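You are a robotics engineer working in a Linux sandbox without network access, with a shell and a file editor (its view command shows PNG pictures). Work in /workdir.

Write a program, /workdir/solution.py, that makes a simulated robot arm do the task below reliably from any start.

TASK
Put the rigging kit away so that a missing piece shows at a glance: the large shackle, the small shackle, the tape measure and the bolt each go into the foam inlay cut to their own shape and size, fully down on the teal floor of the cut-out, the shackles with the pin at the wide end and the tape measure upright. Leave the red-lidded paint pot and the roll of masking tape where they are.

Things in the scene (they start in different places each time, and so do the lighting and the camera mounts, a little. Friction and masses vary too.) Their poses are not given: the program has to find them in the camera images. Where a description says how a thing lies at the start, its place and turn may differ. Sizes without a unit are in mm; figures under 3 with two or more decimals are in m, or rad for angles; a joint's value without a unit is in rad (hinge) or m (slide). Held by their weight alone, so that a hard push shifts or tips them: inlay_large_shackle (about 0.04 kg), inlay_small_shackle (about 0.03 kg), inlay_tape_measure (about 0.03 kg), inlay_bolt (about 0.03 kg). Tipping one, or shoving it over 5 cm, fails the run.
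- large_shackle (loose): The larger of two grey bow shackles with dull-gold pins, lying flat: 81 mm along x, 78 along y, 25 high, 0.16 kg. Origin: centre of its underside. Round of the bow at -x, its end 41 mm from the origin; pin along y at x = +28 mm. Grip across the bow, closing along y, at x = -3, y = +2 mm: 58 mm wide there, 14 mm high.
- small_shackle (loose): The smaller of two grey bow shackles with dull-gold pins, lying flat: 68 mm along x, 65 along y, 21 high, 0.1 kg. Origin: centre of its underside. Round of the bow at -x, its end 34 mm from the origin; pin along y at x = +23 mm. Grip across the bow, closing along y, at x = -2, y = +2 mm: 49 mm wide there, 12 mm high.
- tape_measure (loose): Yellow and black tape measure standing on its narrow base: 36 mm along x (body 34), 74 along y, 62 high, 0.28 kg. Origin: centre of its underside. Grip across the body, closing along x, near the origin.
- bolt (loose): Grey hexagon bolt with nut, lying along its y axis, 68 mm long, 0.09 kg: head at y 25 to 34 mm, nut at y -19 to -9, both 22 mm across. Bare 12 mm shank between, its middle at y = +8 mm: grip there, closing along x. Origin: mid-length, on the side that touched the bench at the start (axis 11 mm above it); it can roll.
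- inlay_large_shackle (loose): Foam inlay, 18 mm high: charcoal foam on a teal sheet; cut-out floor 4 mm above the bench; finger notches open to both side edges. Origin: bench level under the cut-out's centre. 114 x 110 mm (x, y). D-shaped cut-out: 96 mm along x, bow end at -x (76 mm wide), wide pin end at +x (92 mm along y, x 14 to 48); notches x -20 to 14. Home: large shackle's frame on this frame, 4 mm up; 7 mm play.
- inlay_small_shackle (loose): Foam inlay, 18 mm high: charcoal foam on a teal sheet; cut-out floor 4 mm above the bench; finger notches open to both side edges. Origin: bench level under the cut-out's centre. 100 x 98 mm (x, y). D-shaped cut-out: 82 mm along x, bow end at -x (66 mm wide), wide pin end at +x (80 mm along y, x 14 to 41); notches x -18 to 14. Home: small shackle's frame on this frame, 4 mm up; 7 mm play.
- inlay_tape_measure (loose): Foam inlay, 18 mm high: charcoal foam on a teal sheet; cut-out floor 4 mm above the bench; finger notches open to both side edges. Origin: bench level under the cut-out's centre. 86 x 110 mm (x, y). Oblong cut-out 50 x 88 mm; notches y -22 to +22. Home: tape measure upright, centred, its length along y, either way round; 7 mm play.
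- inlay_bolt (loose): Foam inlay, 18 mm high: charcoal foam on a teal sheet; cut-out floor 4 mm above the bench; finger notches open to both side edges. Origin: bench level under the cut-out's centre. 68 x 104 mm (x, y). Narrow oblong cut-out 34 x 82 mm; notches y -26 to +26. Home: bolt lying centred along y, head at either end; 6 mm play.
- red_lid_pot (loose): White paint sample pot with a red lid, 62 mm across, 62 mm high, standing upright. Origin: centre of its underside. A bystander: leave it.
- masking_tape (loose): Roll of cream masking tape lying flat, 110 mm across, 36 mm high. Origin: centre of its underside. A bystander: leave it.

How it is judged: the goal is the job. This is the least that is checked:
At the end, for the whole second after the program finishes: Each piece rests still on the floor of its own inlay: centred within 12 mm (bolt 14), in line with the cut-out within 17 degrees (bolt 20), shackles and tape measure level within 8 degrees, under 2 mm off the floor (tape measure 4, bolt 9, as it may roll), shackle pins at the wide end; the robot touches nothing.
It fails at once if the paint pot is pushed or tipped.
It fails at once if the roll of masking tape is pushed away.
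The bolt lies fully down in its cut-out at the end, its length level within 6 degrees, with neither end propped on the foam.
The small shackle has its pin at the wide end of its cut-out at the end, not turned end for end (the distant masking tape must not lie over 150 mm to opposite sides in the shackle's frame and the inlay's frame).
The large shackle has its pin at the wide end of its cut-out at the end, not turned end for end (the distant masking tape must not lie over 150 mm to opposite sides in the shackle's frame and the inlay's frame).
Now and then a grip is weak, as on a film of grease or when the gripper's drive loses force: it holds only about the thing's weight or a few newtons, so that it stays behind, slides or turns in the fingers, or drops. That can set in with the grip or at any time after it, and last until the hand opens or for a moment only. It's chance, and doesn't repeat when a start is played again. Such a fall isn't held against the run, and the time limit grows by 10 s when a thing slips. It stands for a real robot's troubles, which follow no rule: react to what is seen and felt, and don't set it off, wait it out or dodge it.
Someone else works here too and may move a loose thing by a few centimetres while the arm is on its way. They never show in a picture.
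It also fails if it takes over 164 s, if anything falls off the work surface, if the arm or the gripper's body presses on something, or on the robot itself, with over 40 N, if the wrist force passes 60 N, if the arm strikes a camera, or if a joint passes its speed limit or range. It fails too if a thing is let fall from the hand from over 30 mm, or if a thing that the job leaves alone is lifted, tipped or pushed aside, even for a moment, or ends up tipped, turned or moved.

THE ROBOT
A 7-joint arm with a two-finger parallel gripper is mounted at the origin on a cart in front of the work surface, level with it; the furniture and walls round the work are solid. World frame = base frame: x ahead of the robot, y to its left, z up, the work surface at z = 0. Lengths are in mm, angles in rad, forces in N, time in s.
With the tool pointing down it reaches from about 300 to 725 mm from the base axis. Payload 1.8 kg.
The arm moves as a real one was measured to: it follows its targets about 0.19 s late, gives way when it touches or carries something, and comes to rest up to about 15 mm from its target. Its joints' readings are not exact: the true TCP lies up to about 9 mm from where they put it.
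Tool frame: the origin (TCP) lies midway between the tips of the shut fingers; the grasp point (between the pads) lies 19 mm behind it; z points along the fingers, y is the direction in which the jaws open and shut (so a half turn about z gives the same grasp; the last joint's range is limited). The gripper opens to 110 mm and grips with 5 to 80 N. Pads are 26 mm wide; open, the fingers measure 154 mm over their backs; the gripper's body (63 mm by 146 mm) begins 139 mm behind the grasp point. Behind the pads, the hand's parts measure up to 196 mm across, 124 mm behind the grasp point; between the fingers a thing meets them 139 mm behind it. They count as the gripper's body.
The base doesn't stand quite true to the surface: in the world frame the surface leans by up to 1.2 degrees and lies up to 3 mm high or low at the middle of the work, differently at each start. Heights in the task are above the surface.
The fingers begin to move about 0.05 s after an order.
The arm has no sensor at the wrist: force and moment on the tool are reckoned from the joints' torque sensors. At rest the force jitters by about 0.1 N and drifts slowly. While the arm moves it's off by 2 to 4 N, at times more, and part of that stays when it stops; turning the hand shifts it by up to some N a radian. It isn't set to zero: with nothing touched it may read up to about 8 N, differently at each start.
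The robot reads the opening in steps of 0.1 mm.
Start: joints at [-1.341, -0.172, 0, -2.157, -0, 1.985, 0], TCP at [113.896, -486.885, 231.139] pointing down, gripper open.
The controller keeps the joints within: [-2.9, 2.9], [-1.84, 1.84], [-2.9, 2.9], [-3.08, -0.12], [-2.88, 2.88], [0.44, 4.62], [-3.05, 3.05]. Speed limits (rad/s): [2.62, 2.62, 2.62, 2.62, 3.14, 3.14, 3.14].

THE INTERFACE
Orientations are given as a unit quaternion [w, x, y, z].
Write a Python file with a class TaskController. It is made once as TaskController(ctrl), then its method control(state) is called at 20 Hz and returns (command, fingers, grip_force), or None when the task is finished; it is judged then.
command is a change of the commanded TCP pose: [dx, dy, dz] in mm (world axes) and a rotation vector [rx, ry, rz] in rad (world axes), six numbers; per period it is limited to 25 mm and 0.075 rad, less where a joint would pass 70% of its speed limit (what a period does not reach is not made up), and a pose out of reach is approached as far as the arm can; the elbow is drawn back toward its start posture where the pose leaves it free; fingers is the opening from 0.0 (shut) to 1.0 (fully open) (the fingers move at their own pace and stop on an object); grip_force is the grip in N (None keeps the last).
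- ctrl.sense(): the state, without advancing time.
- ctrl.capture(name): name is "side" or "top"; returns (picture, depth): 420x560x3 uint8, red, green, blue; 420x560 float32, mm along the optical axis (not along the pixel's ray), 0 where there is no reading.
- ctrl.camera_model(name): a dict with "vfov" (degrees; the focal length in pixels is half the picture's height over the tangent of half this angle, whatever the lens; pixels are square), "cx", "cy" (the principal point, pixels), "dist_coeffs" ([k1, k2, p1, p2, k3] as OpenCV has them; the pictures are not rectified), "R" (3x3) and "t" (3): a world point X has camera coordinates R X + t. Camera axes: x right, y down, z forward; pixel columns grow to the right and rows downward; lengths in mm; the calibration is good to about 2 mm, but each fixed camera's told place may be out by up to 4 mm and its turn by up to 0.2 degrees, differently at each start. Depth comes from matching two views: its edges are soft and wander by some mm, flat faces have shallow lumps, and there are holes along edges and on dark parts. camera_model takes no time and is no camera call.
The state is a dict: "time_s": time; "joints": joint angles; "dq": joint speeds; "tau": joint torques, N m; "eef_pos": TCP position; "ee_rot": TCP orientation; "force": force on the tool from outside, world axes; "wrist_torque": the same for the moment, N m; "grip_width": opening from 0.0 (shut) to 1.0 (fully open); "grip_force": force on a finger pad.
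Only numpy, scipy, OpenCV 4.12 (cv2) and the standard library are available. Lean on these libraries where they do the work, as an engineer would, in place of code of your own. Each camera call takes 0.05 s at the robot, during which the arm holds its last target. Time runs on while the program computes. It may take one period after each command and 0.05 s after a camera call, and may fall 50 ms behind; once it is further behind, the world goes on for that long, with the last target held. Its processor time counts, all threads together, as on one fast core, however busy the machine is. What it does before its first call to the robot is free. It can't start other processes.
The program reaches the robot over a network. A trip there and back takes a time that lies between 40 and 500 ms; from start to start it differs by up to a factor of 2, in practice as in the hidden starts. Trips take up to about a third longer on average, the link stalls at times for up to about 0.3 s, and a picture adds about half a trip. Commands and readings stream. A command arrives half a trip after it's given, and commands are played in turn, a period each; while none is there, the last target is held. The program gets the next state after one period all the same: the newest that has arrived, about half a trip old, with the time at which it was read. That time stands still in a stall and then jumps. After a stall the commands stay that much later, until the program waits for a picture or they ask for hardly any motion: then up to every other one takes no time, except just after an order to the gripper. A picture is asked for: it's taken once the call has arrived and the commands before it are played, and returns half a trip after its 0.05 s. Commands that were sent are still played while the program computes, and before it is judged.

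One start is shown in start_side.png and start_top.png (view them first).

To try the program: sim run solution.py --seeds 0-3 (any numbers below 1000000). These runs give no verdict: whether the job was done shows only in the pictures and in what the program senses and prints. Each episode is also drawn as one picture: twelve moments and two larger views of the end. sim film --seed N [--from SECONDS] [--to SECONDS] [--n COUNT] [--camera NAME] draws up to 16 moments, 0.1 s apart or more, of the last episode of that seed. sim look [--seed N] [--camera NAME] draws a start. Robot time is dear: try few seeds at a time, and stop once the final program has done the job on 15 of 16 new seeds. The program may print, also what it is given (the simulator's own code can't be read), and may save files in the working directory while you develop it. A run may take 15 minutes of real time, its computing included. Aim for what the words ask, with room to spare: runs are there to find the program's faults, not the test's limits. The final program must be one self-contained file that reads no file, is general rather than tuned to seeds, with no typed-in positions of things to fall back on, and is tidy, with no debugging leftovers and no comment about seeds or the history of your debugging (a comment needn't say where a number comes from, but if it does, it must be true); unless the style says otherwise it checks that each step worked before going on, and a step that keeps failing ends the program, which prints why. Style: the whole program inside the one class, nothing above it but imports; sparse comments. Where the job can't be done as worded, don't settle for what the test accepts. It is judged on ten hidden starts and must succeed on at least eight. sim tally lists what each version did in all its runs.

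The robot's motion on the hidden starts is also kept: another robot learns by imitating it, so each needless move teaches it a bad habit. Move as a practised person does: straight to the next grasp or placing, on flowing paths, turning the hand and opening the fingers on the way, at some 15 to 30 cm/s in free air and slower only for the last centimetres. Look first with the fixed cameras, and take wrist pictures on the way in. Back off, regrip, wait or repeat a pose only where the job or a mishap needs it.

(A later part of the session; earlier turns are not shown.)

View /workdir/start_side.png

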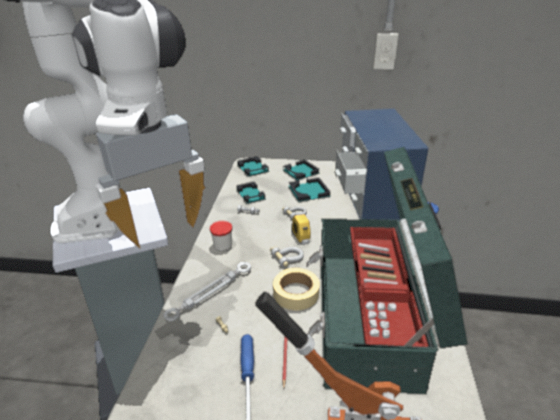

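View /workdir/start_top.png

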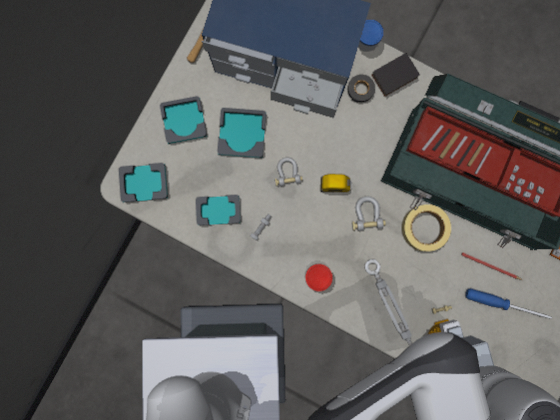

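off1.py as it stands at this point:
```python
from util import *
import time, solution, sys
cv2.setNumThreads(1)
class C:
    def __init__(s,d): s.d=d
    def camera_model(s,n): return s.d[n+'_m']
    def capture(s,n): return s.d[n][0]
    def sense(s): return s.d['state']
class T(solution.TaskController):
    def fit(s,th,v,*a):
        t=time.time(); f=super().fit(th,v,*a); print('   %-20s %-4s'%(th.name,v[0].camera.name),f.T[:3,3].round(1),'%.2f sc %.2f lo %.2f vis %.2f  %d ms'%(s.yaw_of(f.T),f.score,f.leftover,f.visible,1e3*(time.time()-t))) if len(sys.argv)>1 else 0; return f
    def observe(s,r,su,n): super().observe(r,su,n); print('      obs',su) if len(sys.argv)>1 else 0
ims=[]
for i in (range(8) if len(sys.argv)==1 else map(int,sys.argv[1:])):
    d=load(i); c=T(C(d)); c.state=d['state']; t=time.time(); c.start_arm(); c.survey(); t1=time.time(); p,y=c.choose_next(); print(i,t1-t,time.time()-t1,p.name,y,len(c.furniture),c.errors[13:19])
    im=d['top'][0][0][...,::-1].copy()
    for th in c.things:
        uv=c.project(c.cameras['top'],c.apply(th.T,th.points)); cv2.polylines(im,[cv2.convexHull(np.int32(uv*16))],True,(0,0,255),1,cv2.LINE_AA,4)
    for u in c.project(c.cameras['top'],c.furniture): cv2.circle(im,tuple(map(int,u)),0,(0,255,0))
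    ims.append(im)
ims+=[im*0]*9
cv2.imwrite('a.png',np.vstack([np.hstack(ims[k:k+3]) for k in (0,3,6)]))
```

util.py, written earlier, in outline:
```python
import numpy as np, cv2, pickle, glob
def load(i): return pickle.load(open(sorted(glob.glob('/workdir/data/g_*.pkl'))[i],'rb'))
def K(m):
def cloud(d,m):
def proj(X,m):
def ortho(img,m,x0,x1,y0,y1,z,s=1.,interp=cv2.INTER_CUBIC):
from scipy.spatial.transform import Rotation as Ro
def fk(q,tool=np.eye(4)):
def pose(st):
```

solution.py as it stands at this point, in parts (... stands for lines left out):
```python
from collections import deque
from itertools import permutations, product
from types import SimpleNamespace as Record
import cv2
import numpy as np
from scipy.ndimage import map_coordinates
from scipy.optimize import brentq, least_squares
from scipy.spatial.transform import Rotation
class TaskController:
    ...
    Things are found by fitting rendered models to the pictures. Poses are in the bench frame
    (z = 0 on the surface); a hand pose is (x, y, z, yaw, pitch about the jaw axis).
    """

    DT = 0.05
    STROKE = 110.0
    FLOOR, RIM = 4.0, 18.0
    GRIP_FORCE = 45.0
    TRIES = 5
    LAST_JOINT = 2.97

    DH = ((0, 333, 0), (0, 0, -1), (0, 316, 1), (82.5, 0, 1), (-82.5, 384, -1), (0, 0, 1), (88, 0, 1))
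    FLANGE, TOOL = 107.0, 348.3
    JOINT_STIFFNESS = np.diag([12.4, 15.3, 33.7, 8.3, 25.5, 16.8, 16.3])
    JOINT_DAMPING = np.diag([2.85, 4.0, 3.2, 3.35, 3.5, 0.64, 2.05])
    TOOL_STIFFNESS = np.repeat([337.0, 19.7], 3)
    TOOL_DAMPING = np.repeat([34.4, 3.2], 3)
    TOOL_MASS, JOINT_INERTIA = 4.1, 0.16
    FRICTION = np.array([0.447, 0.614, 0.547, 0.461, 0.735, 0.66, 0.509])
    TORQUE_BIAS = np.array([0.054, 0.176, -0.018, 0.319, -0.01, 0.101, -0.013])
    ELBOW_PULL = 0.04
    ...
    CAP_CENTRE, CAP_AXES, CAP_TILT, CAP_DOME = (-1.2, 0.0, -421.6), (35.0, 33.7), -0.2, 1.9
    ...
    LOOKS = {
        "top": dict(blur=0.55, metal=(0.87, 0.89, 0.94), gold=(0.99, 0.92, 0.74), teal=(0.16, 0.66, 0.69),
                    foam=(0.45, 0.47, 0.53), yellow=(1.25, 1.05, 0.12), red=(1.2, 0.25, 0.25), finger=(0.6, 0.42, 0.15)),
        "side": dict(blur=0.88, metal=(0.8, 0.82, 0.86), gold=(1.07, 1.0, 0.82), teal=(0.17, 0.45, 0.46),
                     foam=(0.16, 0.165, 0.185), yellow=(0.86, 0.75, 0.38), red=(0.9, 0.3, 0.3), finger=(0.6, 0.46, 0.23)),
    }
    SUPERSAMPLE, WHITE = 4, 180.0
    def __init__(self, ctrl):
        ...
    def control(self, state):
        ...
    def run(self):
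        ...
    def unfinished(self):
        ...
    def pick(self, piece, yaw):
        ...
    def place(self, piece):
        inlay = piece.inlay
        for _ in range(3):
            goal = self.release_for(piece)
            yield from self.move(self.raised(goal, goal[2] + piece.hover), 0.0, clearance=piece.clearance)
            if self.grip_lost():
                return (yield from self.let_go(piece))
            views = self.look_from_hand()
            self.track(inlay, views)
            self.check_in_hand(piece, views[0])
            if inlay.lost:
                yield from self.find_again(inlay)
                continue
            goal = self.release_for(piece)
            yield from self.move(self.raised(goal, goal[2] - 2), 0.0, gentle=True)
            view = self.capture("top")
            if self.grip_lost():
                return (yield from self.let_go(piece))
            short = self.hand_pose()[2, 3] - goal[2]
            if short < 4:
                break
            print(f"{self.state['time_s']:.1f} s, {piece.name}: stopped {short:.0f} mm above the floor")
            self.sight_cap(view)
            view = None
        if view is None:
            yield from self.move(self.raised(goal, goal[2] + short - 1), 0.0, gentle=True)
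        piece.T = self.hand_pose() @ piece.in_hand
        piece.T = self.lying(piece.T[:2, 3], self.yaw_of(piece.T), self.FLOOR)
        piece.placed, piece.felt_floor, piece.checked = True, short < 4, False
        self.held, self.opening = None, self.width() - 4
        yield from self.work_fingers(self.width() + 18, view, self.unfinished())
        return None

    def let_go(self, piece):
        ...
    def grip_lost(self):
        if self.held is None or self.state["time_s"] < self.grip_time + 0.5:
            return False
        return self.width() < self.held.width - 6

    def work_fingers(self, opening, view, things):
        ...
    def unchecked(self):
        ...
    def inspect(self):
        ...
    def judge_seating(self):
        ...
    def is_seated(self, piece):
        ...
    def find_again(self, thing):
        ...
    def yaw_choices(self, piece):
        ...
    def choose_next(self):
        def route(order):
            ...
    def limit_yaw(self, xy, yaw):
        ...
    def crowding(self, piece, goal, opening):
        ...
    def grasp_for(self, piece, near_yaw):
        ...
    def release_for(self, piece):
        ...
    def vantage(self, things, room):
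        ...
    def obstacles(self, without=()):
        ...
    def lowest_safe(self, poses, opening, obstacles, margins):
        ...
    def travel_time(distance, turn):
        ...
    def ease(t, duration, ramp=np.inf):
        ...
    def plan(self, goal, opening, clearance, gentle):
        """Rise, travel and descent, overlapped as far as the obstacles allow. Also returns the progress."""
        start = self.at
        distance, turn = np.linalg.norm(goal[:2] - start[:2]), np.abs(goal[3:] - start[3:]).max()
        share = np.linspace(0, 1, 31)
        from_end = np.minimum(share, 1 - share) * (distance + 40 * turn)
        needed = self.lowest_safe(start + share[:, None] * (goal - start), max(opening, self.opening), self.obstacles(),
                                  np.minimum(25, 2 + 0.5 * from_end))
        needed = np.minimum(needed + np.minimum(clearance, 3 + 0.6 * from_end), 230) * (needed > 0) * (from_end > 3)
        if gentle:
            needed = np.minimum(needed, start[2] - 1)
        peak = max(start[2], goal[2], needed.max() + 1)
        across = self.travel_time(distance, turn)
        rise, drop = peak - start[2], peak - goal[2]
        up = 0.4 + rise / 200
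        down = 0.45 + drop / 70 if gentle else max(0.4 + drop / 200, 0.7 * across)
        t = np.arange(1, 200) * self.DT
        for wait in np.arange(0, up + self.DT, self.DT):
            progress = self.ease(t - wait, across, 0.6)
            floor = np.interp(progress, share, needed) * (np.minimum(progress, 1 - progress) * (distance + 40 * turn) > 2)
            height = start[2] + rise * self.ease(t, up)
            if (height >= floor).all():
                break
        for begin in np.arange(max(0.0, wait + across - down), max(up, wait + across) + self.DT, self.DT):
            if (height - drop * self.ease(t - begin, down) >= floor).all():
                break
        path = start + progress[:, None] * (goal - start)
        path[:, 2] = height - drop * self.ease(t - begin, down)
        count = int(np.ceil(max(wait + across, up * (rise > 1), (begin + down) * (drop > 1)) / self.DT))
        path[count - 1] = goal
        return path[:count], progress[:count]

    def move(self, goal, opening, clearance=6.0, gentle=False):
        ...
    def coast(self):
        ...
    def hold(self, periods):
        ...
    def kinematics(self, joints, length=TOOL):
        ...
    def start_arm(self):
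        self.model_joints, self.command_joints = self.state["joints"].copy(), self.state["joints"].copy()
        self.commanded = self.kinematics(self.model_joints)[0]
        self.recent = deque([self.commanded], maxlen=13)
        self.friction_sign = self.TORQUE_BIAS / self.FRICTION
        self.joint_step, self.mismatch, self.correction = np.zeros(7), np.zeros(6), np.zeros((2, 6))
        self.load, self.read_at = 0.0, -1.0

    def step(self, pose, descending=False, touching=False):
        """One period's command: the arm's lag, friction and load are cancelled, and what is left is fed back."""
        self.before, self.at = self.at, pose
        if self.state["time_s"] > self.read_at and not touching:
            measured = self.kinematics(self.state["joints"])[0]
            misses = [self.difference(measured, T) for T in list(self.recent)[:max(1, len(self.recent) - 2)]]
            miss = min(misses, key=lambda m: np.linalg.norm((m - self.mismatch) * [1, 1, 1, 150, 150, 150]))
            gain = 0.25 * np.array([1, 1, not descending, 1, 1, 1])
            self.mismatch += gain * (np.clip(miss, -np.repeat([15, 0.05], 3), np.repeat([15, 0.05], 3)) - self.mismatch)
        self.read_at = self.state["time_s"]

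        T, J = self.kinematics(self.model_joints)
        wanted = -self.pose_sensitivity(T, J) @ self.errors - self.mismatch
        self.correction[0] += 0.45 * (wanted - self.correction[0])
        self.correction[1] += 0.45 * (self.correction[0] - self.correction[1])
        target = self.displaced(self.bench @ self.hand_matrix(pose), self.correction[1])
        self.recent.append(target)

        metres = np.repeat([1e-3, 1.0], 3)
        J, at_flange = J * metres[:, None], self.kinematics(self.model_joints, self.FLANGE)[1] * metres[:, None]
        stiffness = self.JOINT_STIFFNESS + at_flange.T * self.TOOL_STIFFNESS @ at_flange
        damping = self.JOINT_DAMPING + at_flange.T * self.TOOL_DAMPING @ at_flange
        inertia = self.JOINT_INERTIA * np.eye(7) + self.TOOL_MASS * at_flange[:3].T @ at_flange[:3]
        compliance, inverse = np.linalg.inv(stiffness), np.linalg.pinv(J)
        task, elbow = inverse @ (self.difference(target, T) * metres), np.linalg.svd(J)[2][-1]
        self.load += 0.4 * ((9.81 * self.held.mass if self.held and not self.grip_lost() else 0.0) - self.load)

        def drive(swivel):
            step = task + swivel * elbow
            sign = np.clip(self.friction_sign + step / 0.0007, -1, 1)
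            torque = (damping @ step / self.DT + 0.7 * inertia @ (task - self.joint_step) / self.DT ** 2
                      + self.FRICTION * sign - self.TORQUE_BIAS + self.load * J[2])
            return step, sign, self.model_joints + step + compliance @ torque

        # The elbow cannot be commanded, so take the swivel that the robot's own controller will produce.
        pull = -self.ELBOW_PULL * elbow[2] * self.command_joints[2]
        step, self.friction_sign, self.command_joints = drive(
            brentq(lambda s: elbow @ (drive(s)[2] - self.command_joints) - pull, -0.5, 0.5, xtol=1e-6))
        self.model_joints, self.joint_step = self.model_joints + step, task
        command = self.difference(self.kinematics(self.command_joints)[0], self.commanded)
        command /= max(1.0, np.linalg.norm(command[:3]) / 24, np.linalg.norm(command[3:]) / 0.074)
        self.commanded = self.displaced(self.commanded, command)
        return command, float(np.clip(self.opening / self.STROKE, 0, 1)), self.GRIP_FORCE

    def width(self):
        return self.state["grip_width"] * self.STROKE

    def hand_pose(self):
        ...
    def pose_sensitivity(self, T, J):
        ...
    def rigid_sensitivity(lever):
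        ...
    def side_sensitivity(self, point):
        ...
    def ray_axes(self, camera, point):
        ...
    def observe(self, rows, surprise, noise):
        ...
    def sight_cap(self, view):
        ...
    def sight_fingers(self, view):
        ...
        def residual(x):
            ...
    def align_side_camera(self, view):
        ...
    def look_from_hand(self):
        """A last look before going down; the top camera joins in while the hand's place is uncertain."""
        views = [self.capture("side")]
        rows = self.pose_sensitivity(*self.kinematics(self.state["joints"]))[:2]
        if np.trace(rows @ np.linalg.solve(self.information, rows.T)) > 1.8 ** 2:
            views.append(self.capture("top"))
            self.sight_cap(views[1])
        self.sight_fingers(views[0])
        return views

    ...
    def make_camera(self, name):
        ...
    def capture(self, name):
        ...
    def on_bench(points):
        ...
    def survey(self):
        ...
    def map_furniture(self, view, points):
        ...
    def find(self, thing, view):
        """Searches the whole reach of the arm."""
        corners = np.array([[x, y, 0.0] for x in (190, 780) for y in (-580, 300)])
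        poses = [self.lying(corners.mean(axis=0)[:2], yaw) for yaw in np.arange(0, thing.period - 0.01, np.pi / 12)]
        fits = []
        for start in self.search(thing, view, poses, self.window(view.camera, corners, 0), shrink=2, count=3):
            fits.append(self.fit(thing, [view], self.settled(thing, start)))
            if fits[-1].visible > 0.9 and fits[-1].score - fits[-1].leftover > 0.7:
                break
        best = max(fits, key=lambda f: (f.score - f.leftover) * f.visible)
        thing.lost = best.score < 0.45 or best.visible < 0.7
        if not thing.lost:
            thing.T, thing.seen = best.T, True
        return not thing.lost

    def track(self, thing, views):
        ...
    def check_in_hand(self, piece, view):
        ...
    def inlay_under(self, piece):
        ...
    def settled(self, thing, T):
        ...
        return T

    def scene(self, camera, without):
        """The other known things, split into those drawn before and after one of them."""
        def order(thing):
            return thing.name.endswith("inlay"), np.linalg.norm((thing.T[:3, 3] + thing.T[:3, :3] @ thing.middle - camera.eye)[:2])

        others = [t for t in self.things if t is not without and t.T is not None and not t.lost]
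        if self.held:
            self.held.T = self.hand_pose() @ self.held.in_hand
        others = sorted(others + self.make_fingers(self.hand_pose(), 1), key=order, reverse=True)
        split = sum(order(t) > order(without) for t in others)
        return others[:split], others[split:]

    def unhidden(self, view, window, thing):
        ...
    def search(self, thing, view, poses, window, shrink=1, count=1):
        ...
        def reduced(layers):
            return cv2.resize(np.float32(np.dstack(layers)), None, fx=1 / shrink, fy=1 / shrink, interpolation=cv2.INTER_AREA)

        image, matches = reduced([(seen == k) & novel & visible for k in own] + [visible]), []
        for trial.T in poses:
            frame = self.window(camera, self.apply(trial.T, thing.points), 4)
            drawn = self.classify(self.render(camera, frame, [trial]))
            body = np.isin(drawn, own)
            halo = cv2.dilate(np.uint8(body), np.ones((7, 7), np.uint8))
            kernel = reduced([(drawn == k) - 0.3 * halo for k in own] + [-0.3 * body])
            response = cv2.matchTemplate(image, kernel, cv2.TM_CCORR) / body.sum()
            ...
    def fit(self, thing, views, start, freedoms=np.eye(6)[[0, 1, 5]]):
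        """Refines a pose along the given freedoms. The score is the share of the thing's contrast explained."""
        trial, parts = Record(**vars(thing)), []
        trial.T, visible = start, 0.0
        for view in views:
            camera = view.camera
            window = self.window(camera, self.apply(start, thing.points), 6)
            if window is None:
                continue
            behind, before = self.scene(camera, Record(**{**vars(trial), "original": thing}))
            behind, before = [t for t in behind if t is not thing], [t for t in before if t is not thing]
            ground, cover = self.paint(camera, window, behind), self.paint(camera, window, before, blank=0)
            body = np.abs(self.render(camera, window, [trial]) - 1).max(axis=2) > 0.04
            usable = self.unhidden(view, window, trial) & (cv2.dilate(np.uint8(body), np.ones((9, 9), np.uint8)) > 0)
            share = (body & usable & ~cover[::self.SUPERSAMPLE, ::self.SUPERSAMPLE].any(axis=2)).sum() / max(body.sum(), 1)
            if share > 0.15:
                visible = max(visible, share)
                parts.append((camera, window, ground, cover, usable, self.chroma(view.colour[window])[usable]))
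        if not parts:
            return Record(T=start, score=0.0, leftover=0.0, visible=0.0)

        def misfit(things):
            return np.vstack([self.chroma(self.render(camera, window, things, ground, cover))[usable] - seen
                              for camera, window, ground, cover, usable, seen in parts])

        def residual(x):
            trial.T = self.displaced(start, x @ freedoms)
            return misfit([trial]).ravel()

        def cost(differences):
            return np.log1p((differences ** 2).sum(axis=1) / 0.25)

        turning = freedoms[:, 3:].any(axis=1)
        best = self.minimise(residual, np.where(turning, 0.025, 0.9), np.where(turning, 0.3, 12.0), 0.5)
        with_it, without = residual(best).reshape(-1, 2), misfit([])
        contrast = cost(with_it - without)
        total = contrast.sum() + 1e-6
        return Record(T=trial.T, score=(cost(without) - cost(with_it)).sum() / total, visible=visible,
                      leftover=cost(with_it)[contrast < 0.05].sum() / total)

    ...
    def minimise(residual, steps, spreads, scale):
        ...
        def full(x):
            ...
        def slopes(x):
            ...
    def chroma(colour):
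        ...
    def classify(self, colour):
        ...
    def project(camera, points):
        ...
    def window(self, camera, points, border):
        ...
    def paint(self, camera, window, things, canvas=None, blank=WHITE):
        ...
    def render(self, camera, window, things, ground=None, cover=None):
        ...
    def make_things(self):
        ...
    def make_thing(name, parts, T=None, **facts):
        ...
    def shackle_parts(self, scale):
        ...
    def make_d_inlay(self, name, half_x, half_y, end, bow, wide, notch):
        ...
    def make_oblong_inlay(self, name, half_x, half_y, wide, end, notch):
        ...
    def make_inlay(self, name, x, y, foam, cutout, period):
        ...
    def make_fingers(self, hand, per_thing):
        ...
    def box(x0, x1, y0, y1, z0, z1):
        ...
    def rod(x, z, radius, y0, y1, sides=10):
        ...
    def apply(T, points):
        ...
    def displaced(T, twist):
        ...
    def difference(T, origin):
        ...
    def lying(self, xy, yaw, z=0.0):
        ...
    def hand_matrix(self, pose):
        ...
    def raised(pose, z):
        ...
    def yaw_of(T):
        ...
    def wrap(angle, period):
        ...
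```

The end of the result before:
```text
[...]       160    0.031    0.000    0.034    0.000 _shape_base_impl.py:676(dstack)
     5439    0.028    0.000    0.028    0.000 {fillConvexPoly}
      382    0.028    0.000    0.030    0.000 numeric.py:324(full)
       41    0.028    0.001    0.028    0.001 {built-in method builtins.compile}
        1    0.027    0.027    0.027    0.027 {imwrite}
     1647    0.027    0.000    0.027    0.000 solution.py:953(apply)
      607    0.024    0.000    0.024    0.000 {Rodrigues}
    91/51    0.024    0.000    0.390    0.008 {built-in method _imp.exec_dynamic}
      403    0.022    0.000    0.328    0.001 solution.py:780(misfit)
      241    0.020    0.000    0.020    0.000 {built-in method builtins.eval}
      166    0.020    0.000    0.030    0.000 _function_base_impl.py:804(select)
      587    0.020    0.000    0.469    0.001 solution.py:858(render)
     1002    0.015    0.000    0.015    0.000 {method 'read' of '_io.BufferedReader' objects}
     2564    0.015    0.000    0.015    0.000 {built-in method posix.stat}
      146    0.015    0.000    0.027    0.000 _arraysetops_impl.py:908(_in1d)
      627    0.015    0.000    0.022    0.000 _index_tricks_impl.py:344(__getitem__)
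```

```bash
cd /workdir; wc solution.py; python3 - <<'E'
import cv2,numpy as np,time
from scipy import fft
cv2.setNumThreads(1)
I=np.random.rand(125,190,3).astype(np.float32);k=np.random.rand(31,31,3).astype(np.float32); Is=cv2.split(I); ks=cv2.split(k)
def T(f,n=30):
    f();t=time.process_time()
    for _ in range(n): f()
    print((time.process_time()-t)/n*1e3)
T(lambda:cv2.matchTemplate(I,k,cv2.TM_CCORR))
T(lambda:[cv2.matchTemplate(a,b,cv2.TM_CCORR) for a,b in zip(Is,ks)])
T(lambda:[cv2.filter2D(a,-1,b) for a,b in zip(Is,ks)])
F=fft.rfft2(np.array(Is),(128,192))
T(lambda:fft.irfft2((F*fft.rfft2(np.array(ks),(128,192)).conj()).sum(0)))
E
```

```text
  984  5998 53265 solution.py
29.336082666666673
1.2123247999999975
36.61466920000001
0.7591574333333313
```

```bash
cd /workdir; python3 - <<'E'
s=open('solution.py').read()
def rep(a,b):
    global s
    assert s.count(a)==1,(s.count(a),a); s=s.replace(a,b)
rep("""            return cv2.resize(np.float32(np.dstack(layers)), None, fx=1 / shrink, fy=1 / shrink, interpolation=cv2.INTER_AREA)
""","""            return [cv2.resize(np.float32(layer), None, fx=1 / shrink, fy=1 / shrink, interpolation=cv2.INTER_AREA) for layer in layers]
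""")
rep("cv2.matchTemplate(image, kernel, cv2.TM_CCORR) / body.sum()","sum(cv2.matchTemplate(a, b, cv2.TM_CCORR) for a, b in zip(image, kernel)) / body.sum()")
rep("np.arange(0, thing.period - 0.01, np.pi / 12)]","np.arange(0, span - 0.01, np.pi / 12)]")
rep("        poses = [self.lying(corners","        span = 2 * np.pi if thing in self.pieces else thing.period\n        poses = [self.lying(corners")
rep("""        return Record(T=trial.T, score=(cost(without) - cost(with_it)).sum() / total, visible=visible,
""","""        score = (cost(without) - cost(with_it)).sum() / max(total, cost(without)[contrast > 0.05].sum())
        return Record(T=trial.T, score=score, visible=visible,
""")
rep("fits[-1].score - fits[-1].leftover > 0.7","fits[-1].score - fits[-1].leftover > 0.65")
rep("""            behind, before = self.scene(camera, Record(**{**vars(trial), "original": thing}))
            behind, before = [t for t in behind if t is not thing], [t for t in before if t is not thing]
""","""            behind, before = self.scene(camera, trial)
""")
rep("if t is not without and t.T is not None and not t.lost]\n        if self.held","if t.name != without.name and t.T is not None and not t.lost]\n        if self.held")
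open('solution.py','w').write(s)
E
cat > devtail.py <<'E'

import pickle as _pk, time as _tm, os as _os
_Base=TaskController
class _Ctl:
    def __init__(s,c,o): s.c=c; s.o=o
    def camera_model(s,n): return s.c.camera_model(n)
    def sense(s):
        st=s.c.sense(); s.o.ev.append(('sense',st)); return st
    def capture(s,n):
        r=s.c.capture(n); s.o.ev.append(('cap',n,r)); return r
class TaskController(_Base):
    def __init__(s,ctrl):
        s.ev=[]; s.log=[]; s.txt=[]; s.models={n:ctrl.camera_model(n) for n in('top','side')}
        super().__init__(_Ctl(ctrl,s))
    def say(s,t): s.txt.append('%5.1f %s'%(s.state['time_s'],t))
    def fit(s,th,v,start,*a):
        f=super().fit(th,v,start,*a); d=s.difference(f.T,start)
        if s.log: s.say('    fit %-20s %-8s d %s %s sc %.2f lo %.2f vis %.2f'%(th.name,'+'.join(x.camera.name for x in v),d[:3].round(1),d[3:].round(2),f.score,f.leftover,f.visible))
        return f
    def observe(s,r,su,n):
        super().observe(r,su,n)
        if s.log: s.say('    obs %s'%su.round(1))
    def is_seated(s,p):
        r=super().is_seated(p); rel=np.linalg.inv(p.inlay.T)@p.T; t='SEAT %s %s off %s %.1f deg'%(p.name,r,rel[:2,3].round(1),np.degrees(s.wrap(s.yaw_of(rel),p.period))); s.say(t); print(t); return r
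    def move(s,goal,o,**k):
        s.say('move %s open %.0f %s'%(goal.round(2),o,k)); yield from super().move(goal,o,**k)
    def capture(s,n):
        v=super().capture(n)
        if s.log: s.say('  %s: hand err %s w %.1f F %s'%(n,s.difference(s.hand_pose(),s.hand_matrix(s.at)).round(3),s.width(),s.state['force'].round(1)))
        return v
    def control(s,st):
        s.ev.append(('state',st)); r=None
        try:
            r=super().control(st)
            if r is not None: s.log.append(dict(st=st,cmd=r,at=s.at.copy(),hand=s.hand_pose(),commanded=s.commanded.copy(),mis=s.mismatch.copy(),mj=s.model_joints.copy(),cj=s.command_joints.copy(),load=s.load,tgt=s.recent[-1]))
            return r
        finally:
            if r is None or st['time_s']>160:
                k='%06d'%(abs(int(s.models['top']['t'][0]*1e6))%1000000); print('log',k,'errors',(s.errors[:7]*1e3).round(1))
                _pk.dump(dict(ev=s.ev,log=s.log,models=s.models),open('/workdir/data/r_%s.pkl'%k,'wb')); open('/workdir/data/r_%s.txt'%k,'w').write('\n'.join(s.txt)+'\n')
E
cat > go.sh <<'E'
cd /workdir; cat solution.py devtail.py > dev.py; sim run dev.py --seeds $1
E
export OMP_NUM_THREADS=1; python3 off1.py;  python3 off1.py 2 5 | grep top; bash go.sh 1-1
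```

```text
0 1.1362390518188477 0.004317522048950195 bolt -0.7991257893140462 1057 [-2.263 -3.795 -3.964  0.002 -0.001 -0.001]
1 1.8278710842132568 0.011160612106323242 tape measure -1.648859117806163 1099 [-0.84   4.264  2.558  0.003 -0.001  0.002]
2 1.9269027709960938 0.0037310123443603516 small shackle -3.267454408086664 1016 [ 2.904 -4.856 -1.019  0.    -0.    -0.002]
3 1.2012343406677246 0.00469207763671875 small shackle -3.2852192626256294 1044 [-2.146  0.178 -2.588  0.003  0.001  0.001]
4 1.378767490386963 0.004275321960449219 tape measure -1.5182303496932068 1079 [ 1.603 -3.202 -1.693  0.001 -0.004  0.002]
5 1.1596760749816895 0.0043544769287109375 tape measure -1.2522956297439611 1060 [-0.444  4.454  0.113  0.006 -0.    -0.003]
6 1.2041282653808594 0.003999233245849609 small shackle -3.300386657312713 1020 [-1.286  0.105  0.758  0.002 -0.     0.002]
7 1.1534111499786377 0.004212617874145508 bolt -1.367272337006182 1083 [-1.762 -2.476  4.085  0.004 -0.001  0.001]
   tape measure inlay   top  [646.2  84.2   0. ] 0.01 sc 0.82 lo 0.00 vis 1.00  40 ms
   large shackle inlay  top  [493.3  85.6   0. ] 0.18 sc 0.87 lo 0.00 vis 1.00  70 ms
   small shackle inlay  top  [457.6 -81.7   0. ] -0.04 sc 0.93 lo 0.00 vis 1.00  66 ms
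   bolt inlay           top  [621.5 -55.1   0. ] -0.01 sc 0.85 lo 0.00 vis 1.00  38 ms
   paint pot            top  [ 248.8 -297.4    0. ] -0.03 sc 0.89 lo 0.01 vis 1.00  65 ms
   tape measure         top  [ 383.  -312.8    0. ] 0.93 sc 0.79 lo 0.01 vis 1.00  62 ms
   large shackle        top  [ 566.1 -281.     0. ] 2.64 sc 0.94 lo 0.05 vis 1.00  41 ms
   small shackle        top  [ 447.8 -229.     0. ] 3.02 sc 0.94 lo 0.05 vis 1.00  43 ms
   bolt                 top  [ 761.7 -115.1    0. ] 2.89 sc 0.64 lo 0.47 vis 0.93  72 ms
   bolt                 top  [ 576.6 -195.2    0. ] 0.93 sc 0.92 lo 0.06 vis 1.00  16 ms
   tape measure inlay   top  [603.2 -76.2   0. ] 0.15 sc 0.68 lo 0.01 vis 1.00  94 ms
   large shackle inlay  top  [463.7 -30.4   0. ] -0.04 sc 0.73 lo 0.00 vis 1.00  68 ms
   small shackle inlay  top  [658.4  70.3   0. ] -0.06 sc 0.77 lo 0.00 vis 1.00  50 ms
   bolt inlay           top  [494.9 111.4   0. ] 0.11 sc 0.73 lo 0.00 vis 1.00  69 ms
   paint pot            top  [ 291.7 -320.4    0. ] -0.00 sc 0.75 lo 0.01 vis 1.00  89 ms
   tape measure         top  [ 380.  -307.4    0. ] -2.82 sc 0.71 lo 0.02 vis 1.00  54 ms
   large shackle        top  [ 558.4 -302.7    0. ] 2.92 sc 0.90 lo 0.03 vis 1.00  27 ms
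   small shackle        top  [ 567.7 -196.6    0. ] 3.13 sc 0.88 lo 0.04 vis 1.00  20 ms
   bolt                 top  [ 473.3 -174.3    0. ] 0.93 sc 0.96 lo 0.09 vis 1.00  20 ms
seed 1: ran (12.42 s, 1.03 s of it while the program computed)
  peaks (forces smoothed over 0.04 s; joint_speed as a share of its limit): {'wrist_N': 15.02, 'joint_speed': 0.65}
  printed:
    6.7 s, small shackle: slipped out of the fingers
    Stopping: cannot find the small shackle
    log 987333 errors [-0.4 -2.8 -3.6 -3.1  9.4 -4.9  0. ]
seed 1 drawn, picture: /workdir/pics/film_11_1.png
1 run
```

```bash
cd /workdir; cat data/r_987333.txt; cat > pl.py <<'E'
from util import *
import sys
d=pickle.load(open('data/r_%s.pkl'%sys.argv[1],'rb')); L=d['log']
a,b=(float(sys.argv[2]),float(sys.argv[3])) if len(sys.argv)>2 else (0,1e3)
L=[l for l in L if a<=l['st']['time_s']<=b]; t=np.array([l['st']['time_s'] for l in L]); A=np.array([l['at'] for l in L]); H=np.array([l['hand'][:3,3] for l in L]); Cm=np.array([l['commanded'][:3,3] for l in L]); M=np.array([l['mis'] for l in L]); F=np.array([l['st']['force'] for l in L])
sp=np.linalg.norm(np.diff(H,axis=0),axis=1)/np.maximum(np.diff(t),.02)
plot([('xyz'[k],[(t,H[:,k]),(t+.3,A[:,k]),(t+.3,Cm[:,k])]) for k in range(3)]+[('mis',[(t,M[:,k]) for k in range(3)]),('force',[(t,F[:,k]) for k in range(3)]),('width/gripF',[(t,[l['st']['grip_width']*110 for l in L]),(t,[l['cmd'][1]*110 for l in L]),(t,[l['st']['grip_force'] for l in L])]),('speed',[(t[1:],sp)])],'a.png',H=200)
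E
python3 pl.py 987333
```

View /workdir/a.png

View /workdir/pics/film_11_1.png

```text
  0.7 move [ 449.49 -231.29   48.     -3.27    0.  ] open 73 {'clearance': 22}
  3.7   side: hand err [ 8.4710e+00  2.3580e+00 -1.1646e+01  7.0000e-03 -4.0000e-03 -1.4000e-02] w 73.0 F [-5.5  0.6 -2.7]
  4.1   top: hand err [ 4.537e+00  3.149e+00 -5.919e+00 -5.000e-03 -6.000e-03 -1.600e-02] w 73.0 F [-6.5  0.5 -2. ]
  4.1     obs [2.5 2.6 7.5]
  4.1     obs [2.8 4. ]
  4.1     fit small shackle        side+top d [-0.9 -2.2  0. ] [0.   0.   0.02] sc 0.69 lo 0.25 vis 0.54
  4.1 move [ 449.49 -231.29    2.5    -3.27    0.  ] open 73 {'gentle': True}
  5.5   top: hand err [ 2.026e+00 -1.130e+00 -6.470e-01 -4.000e-03  1.000e-03 -5.000e-03] w 73.0 F [-6.6  0.4  4.3]
  5.6     obs [-1.2 -0.2 -1.2]
  5.6     fit small shackle inlay  top      d [ 0.2 -0.4  0. ] [0.   0.   0.01] sc 0.82 lo 0.01 vis 0.22
  5.9 move [ 4.5327e+02 -7.9530e+01  4.7730e+01 -5.0000e-02  1.0000e-02] open 0 {'clearance': 42}
  6.7 move [563.11 -98.92 100.    -2.86   0.  ] open 0 {'clearance': 25}
  8.3   top: hand err [-6.670e-01 -2.444e+00 -7.354e+00  4.000e-03  8.000e-03 -6.000e-03] w 42.1 F [-5.8 -1.5 -2. ]
  8.3     fit tape measure inlay   top      d [-0.6 -0.3  0. ] [0.   0.   0.01] sc 0.81 lo 0.01 vis 0.58
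  8.3     fit large shackle inlay  top      d [-0.3  0.6  0. ] [ 0.  0. -0.] sc 0.85 lo 0.02 vis 0.24
  8.3     fit small shackle inlay  top      d [-0.2 -0.1  0. ] [ 0.  0. -0.] sc 0.90 lo 0.01 vis 0.73
  8.3     fit bolt inlay           top      d [0. 0. 0.] [0. 0. 0.] sc 0.00 lo 0.00 vis 0.00
  8.3     fit paint pot            top      d [ 0.1 -0.   0. ] [0.   0.   0.01] sc 0.89 lo 0.01 vis 1.00
  8.3     fit tape measure         top      d [0.2 0.2 0. ] [ 0.    0.   -0.04] sc 0.81 lo 0.01 vis 1.00
  8.3     fit large shackle        top      d [-0.1 -0.   0. ] [0. 0. 0.] sc 0.93 lo 0.06 vis 1.00
  8.3     fit bolt                 top      d [ 0.2 -0.2  0. ] [ 0.  0. -0.] sc 0.91 lo 0.08 vis 1.00
  8.3     fit small shackle        top      d [ 1.8 -1.3  0. ] [ 0.    0.   -0.13] sc 0.75 lo 0.68 vis 0.20
  8.3     fit small shackle        top      d [-0.2 -0.1  0. ] [ 0.    0.   -0.01] sc -0.06 lo 0.92 vis 1.00
  8.3     fit small shackle        top      d [0. 0. 0.] [0. 0. 0.] sc 0.00 lo 0.00 vis 0.00
  8.3 move [612.61 -49.43 100.    -2.86   0.  ] open 0 {'clearance': 25}
  9.5   top: hand err [ 8.500e-02 -8.840e-01 -2.387e+00 -1.000e-03  1.000e-03 -4.000e-03] w 42.1 F [-4.9 -2.  -1.5]
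  9.5     fit tape measure inlay   top      d [0. 0. 0.] [0. 0. 0.] sc 0.00 lo 0.00 vis 0.00
  9.5     fit large shackle inlay  top      d [0.2 0.5 0. ] [ 0.    0.   -0.01] sc 0.91 lo 0.01 vis 0.66
  9.5     fit small shackle inlay  top      d [ 0. -0.  0.] [ 0.  0. -0.] sc 0.92 lo 0.00 vis 1.00
  9.5     fit bolt inlay           top      d [-0.1  0.2  0. ] [0.   0.   0.01] sc 0.67 lo 0.01 vis 0.35
  9.5     fit paint pot            top      d [-0.  0.  0.] [ 0.  0. -0.] sc 0.89 lo 0.01 vis 1.00
  9.5     fit tape measure         top      d [0. 0. 0.] [0. 0. 0.] sc 0.81 lo 0.02 vis 1.00
  9.5     fit large shackle        top      d [0. 0. 0.] [ 0.  0. -0.] sc 0.94 lo 0.04 vis 1.00
  9.5     fit bolt                 top      d [-0.2  0.2  0. ] [ 0.  0. -0.] sc 0.93 lo 0.08 vis 1.00
  9.5     fit small shackle        top      d [-0.2  1.7  0. ] [0.   0.   0.02] sc -0.07 lo 0.80 vis 0.94
  9.5     fit small shackle        top      d [-0.1  1.5  0. ] [ 0.    0.   -0.04] sc 0.03 lo 0.88 vis 0.83
  9.5     fit small shackle        top      d [-0.1  0.4  0. ] [ 0.    0.   -0.02] sc -0.08 lo 0.79 vis 0.99
  9.5 move [639.4   15.25 100.    -2.86   0.  ] open 0 {'clearance': 25}
 10.8   top: hand err [-0.012 -0.322 -0.864 -0.004 -0.    -0.001] w 42.1 F [-4.3 -1.6 -2. ]
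 10.8     fit tape measure inlay   top      d [0. 0. 0.] [0. 0. 0.] sc 0.00 lo 0.00 vis 0.00
 10.8     fit large shackle inlay  top      d [0.2 0.4 0. ] [ 0.    0.   -0.01] sc 0.91 lo 0.01 vis 0.73
 10.8     fit small shackle inlay  top      d [0. 0. 0.] [ 0.  0. -0.] sc 0.92 lo 0.00 vis 1.00
 10.8     fit bolt inlay           top      d [0. 0. 0.] [ 0.  0. -0.] sc 0.84 lo 0.00 vis 1.00
 10.8     fit paint pot            top      d [ 0. -0.  0.] [0.   0.   0.01] sc 0.89 lo 0.01 vis 1.00
 10.8     fit tape measure         top      d [ 0.1 -0.   0. ] [0.   0.   0.01] sc 0.81 lo 0.02 vis 1.00
 10.8     fit large shackle        top      d [ 0.1 -0.   0. ] [0. 0. 0.] sc 0.94 lo 0.04 vis 1.00
 10.8     fit bolt                 top      d [0.1 0.  0. ] [0. 0. 0.] sc 0.93 lo 0.09 vis 1.00
 10.8     fit small shackle        top      d [0.2 0.1 0. ] [0. 0. 0.] sc 0.10 lo 0.89 vis 0.90
 10.8     fit small shackle        top      d [0. 0. 0.] [0. 0. 0.] sc 0.00 lo 0.00 vis 0.00
 10.8     fit small shackle        top      d [-0.4  1.4  0. ] [ 0.    0.   -0.12] sc 0.45 lo 1.26 vis 0.39
```

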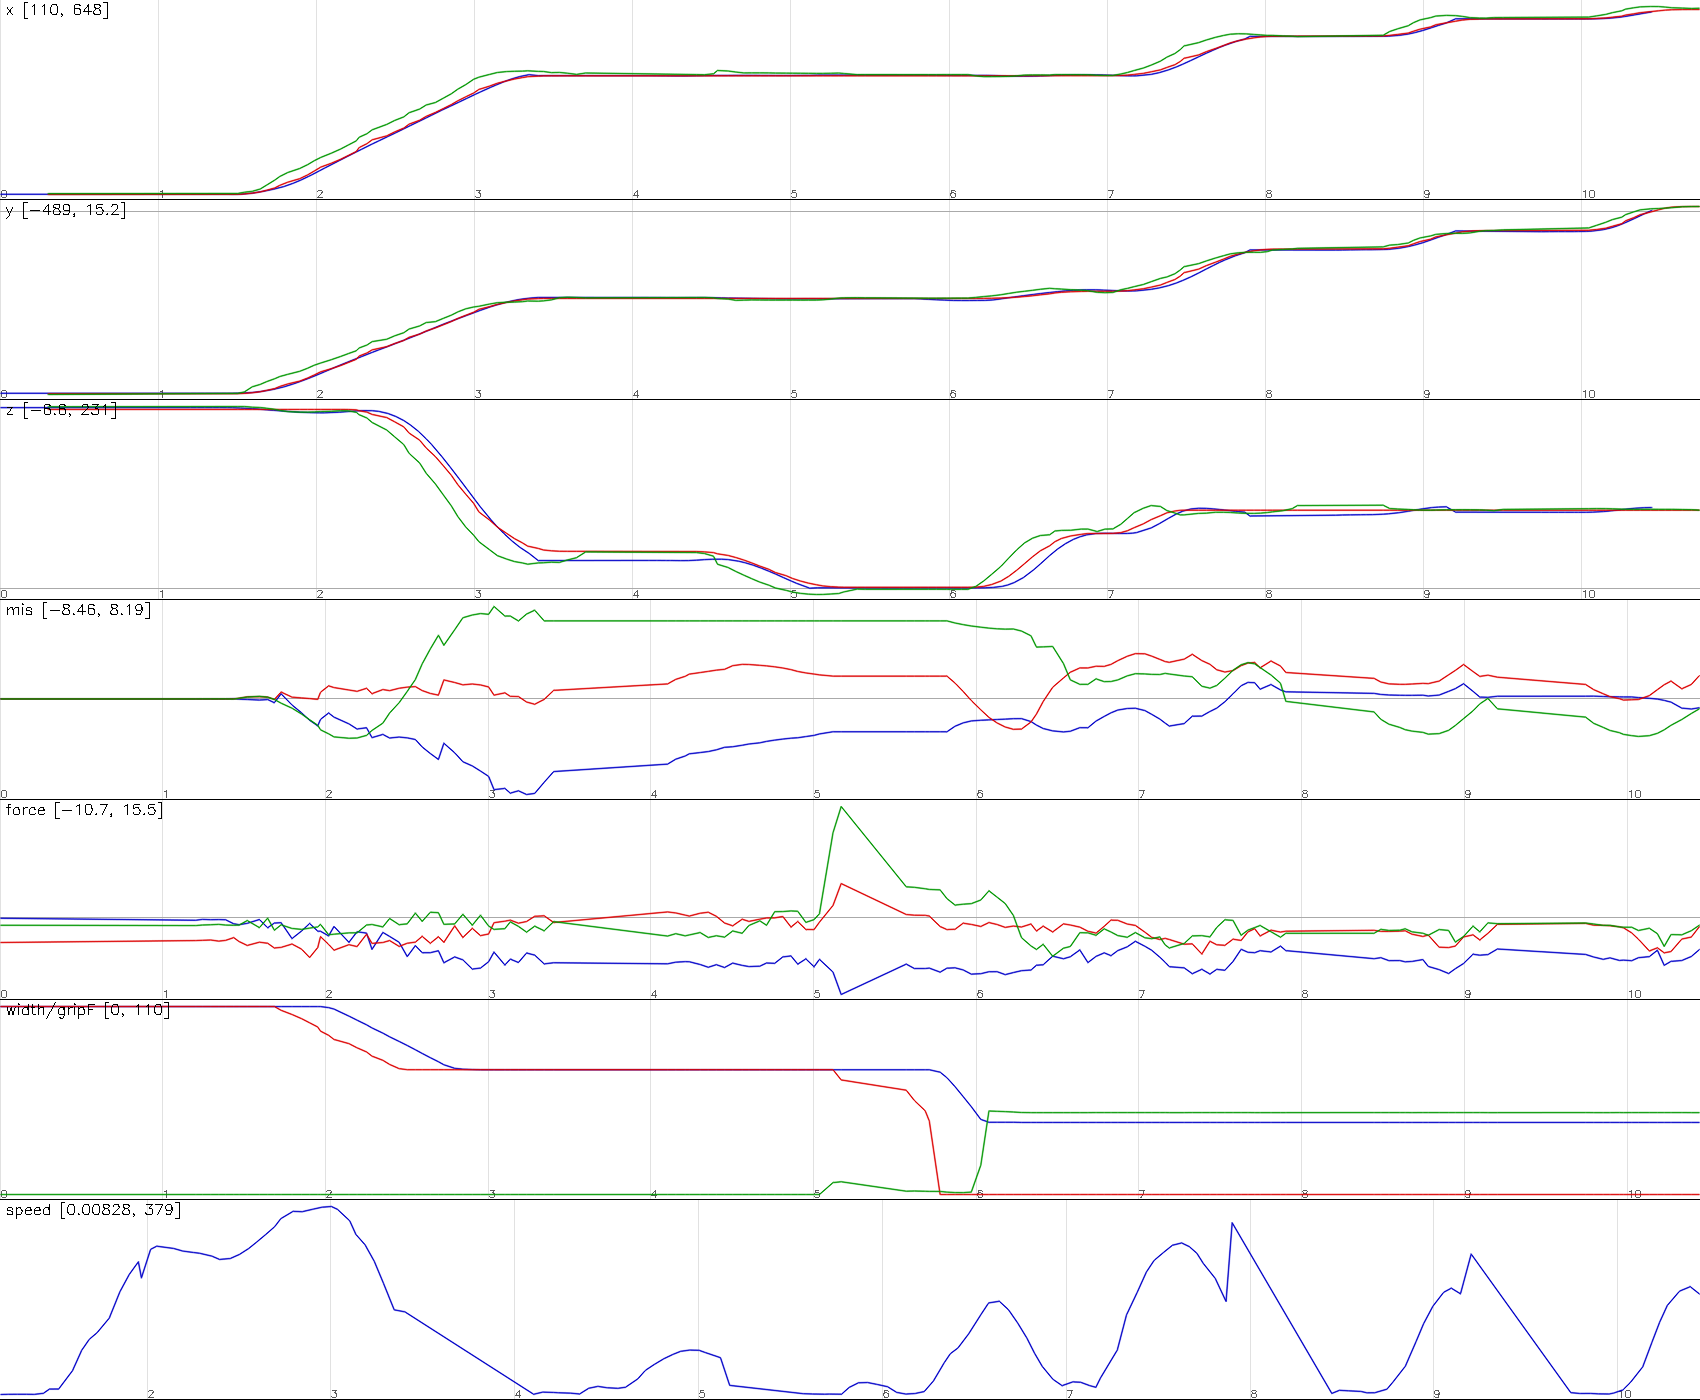

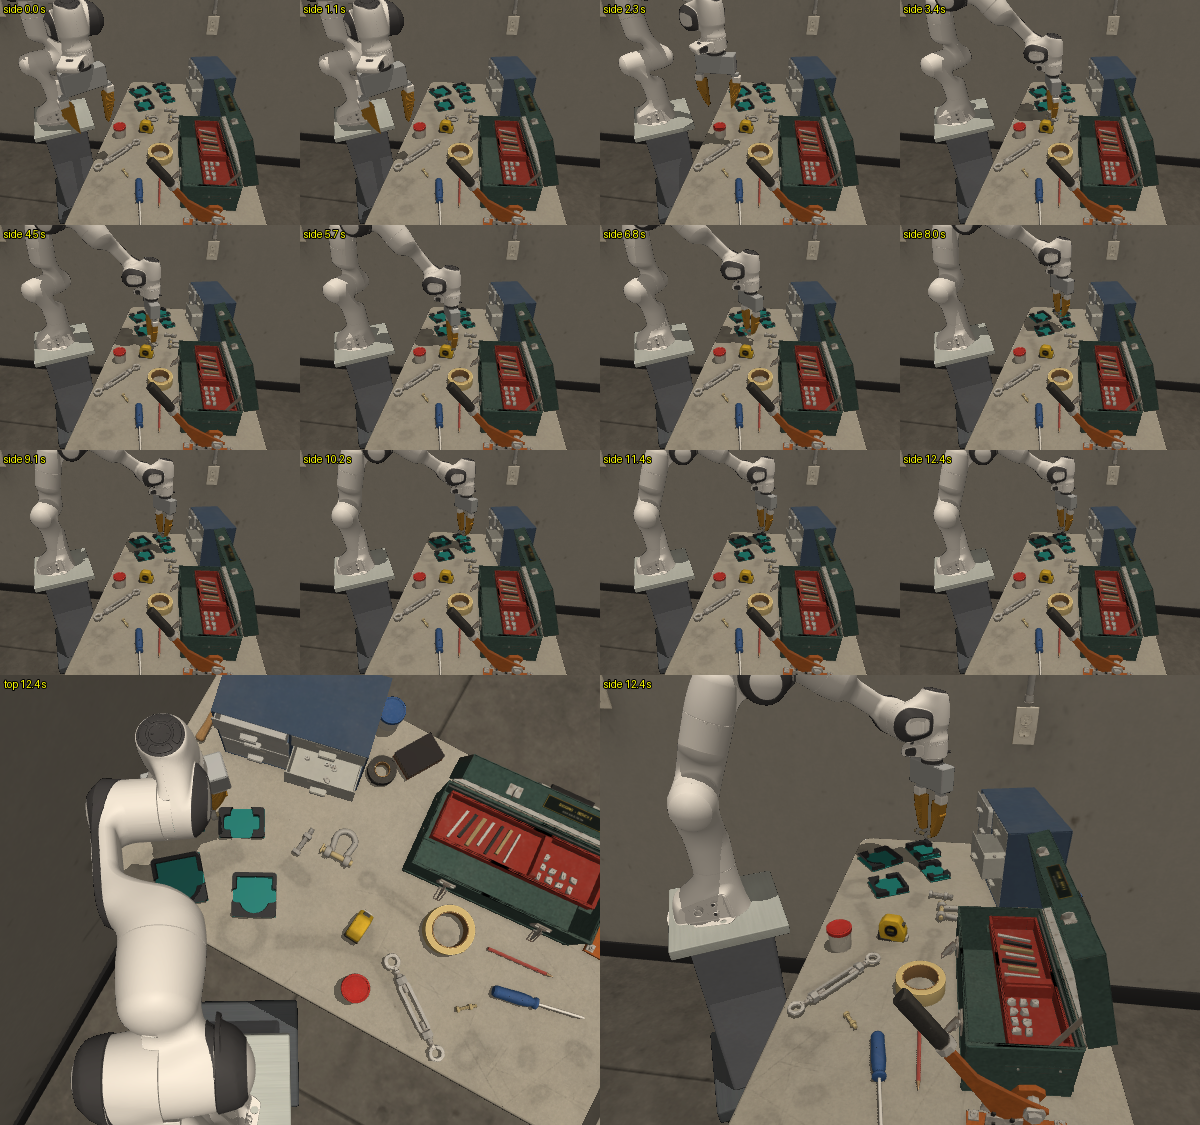

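```bash
cd /workdir; cat > ed.py <<'E'
s=open('/workdir/solution.py').read()
def rep(a,b,n=1):
    global s
    assert s.count(a)==n,(s.count(a),a); s=s.replace(a,b); open('/workdir/solution.py','w').write(s)
def between(a,b,new):
    global s
    i=s.index(a); j=s.index(b,i); s=s[:i]+new+s[j:]; open('/workdir/solution.py','w').write(s)
E
python3 - <<'E'
from ed import *
rep("GRIP_FORCE = 45.0","GRIP_FORCE = 35.0\n    FINGER_GIVE = 0.15")
rep("return self.width() < self.held.width - 6","return self.width() < self.held.width - 8")
rep('return self.state["grip_width"] * self.STROKE','return self.state["grip_width"] * self.STROKE + self.FINGER_GIVE * self.state["grip_force"]')
rep("self.held, self.opening = None, self.width() - 4","self.held, self.opening = None, self.width() - 7")
between("            gain = 0.25 * np","        self.read_at =","""            calm = 1 / (1 + (max(np.linalg.norm(self.difference(self.recent[-1], self.recent[0]) * [1, 1, 0.5, 150, 150, 150]), 1) / 30) ** 2)
            limit = np.repeat([12, 0.04], 3)
            self.mismatch += 0.25 * np.array([1, 1, not descending, 1, 1, 1]) * (calm * np.clip(miss, -limit, limit) - self.mismatch * max(calm, 0.3))
""")
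rep("""        views = [self.capture("side")]""","""        views = [self.capture("side")]""")
rep("        path[count - 1] = goal\n        return path[:count], progress[:count]","        path[count - 1:] = goal\n        return path[:count + 2], progress[:count + 2]")
E
bash go.sh 1-2
```

```text
seed 1: ran (45.95 s, 1.02 s of it while the program computed)
  peaks (forces smoothed over 0.04 s; joint_speed as a share of its limit): {'wrist_N': 10.1, 'joint_speed': 0.65}
  printed:
    SEAT small shackle True off [-1.6  2.9] 3.4 deg
    SEAT tape measure True off [0.9 0.6] 1.1 deg
    SEAT bolt True off [-5.6  1.6] -2.0 deg
    SEAT tape measure True off [0.9 0.6] 1.3 deg
    SEAT large shackle True off [-0.9  0.4] -2.4 deg
    SEAT small shackle True off [-1.6  2.9] 3.4 deg
    SEAT bolt True off [-5.6  1.5] -2.1 deg
    All four pieces are seated in their inlays.
    log 987333 errors [-2.   2.9  1.5 -1.3 21.4 -7.6  0. ]
seed 2: ran (72.46 s, 1.43 s of it while the program computed)
  peaks (forces smoothed over 0.04 s; joint_speed as a share of its limit): {'wrist_N': 23.42, 'joint_speed': 0.39}; upsets: ['large_shackle was moved 19 mm at 3.0 s']
  printed:
    11.0 s, tape measure: stopped 7 mm above the floor
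    13.7 s, tape measure: stopped 8 mm above the floor
    16.1 s, tape measure: stopped 9 mm above the floor
    SEAT tape measure True off [ 2.4 -1.9] -0.3 deg
    SEAT bolt True off [-3.4  1.2] 0.4 deg
    43.7 s, small shackle: the fingers met something on the way down
    SEAT small shackle False off [ 174.4 -148.5] -146.8 deg
    46.2 s, small shackle: not seated
    49.9 s, small shackle: the fingers met something on the way down
    SEAT small shackle False off [ 174.4 -148.6] -147.0 deg
    52.3 s, small shackle: not seated
    56.3 s, small shackle: the fingers met something on the way down
    SEAT small shackle False off [ 174.5 -148.5] -146.9 deg
    58.6 s, small shackle: not seated
    62.4 s, small shackle: the fingers met something on the way down
    SEAT small shackle False off [ 174.6 -148.4] -146.8 deg
    64.8 s, small shackle: not seated
    68.5 s, small shackle: the fingers met something on the way down
    SEAT small shackle False off [ 174.6 -148.5] -146.8 deg
    70.9 s, small shackle: not seated
    Stopping: the small shackle is still not seated after 5 tries
    log 888399 errors [-2.1  4.   1.1  4.1 19.3 -9.7  0. ]
seed 1 drawn, picture: /workdir/pics/film_13_1.png
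seed 2 drawn, picture: /workdir/pics/film_13_2.png
2 run
```

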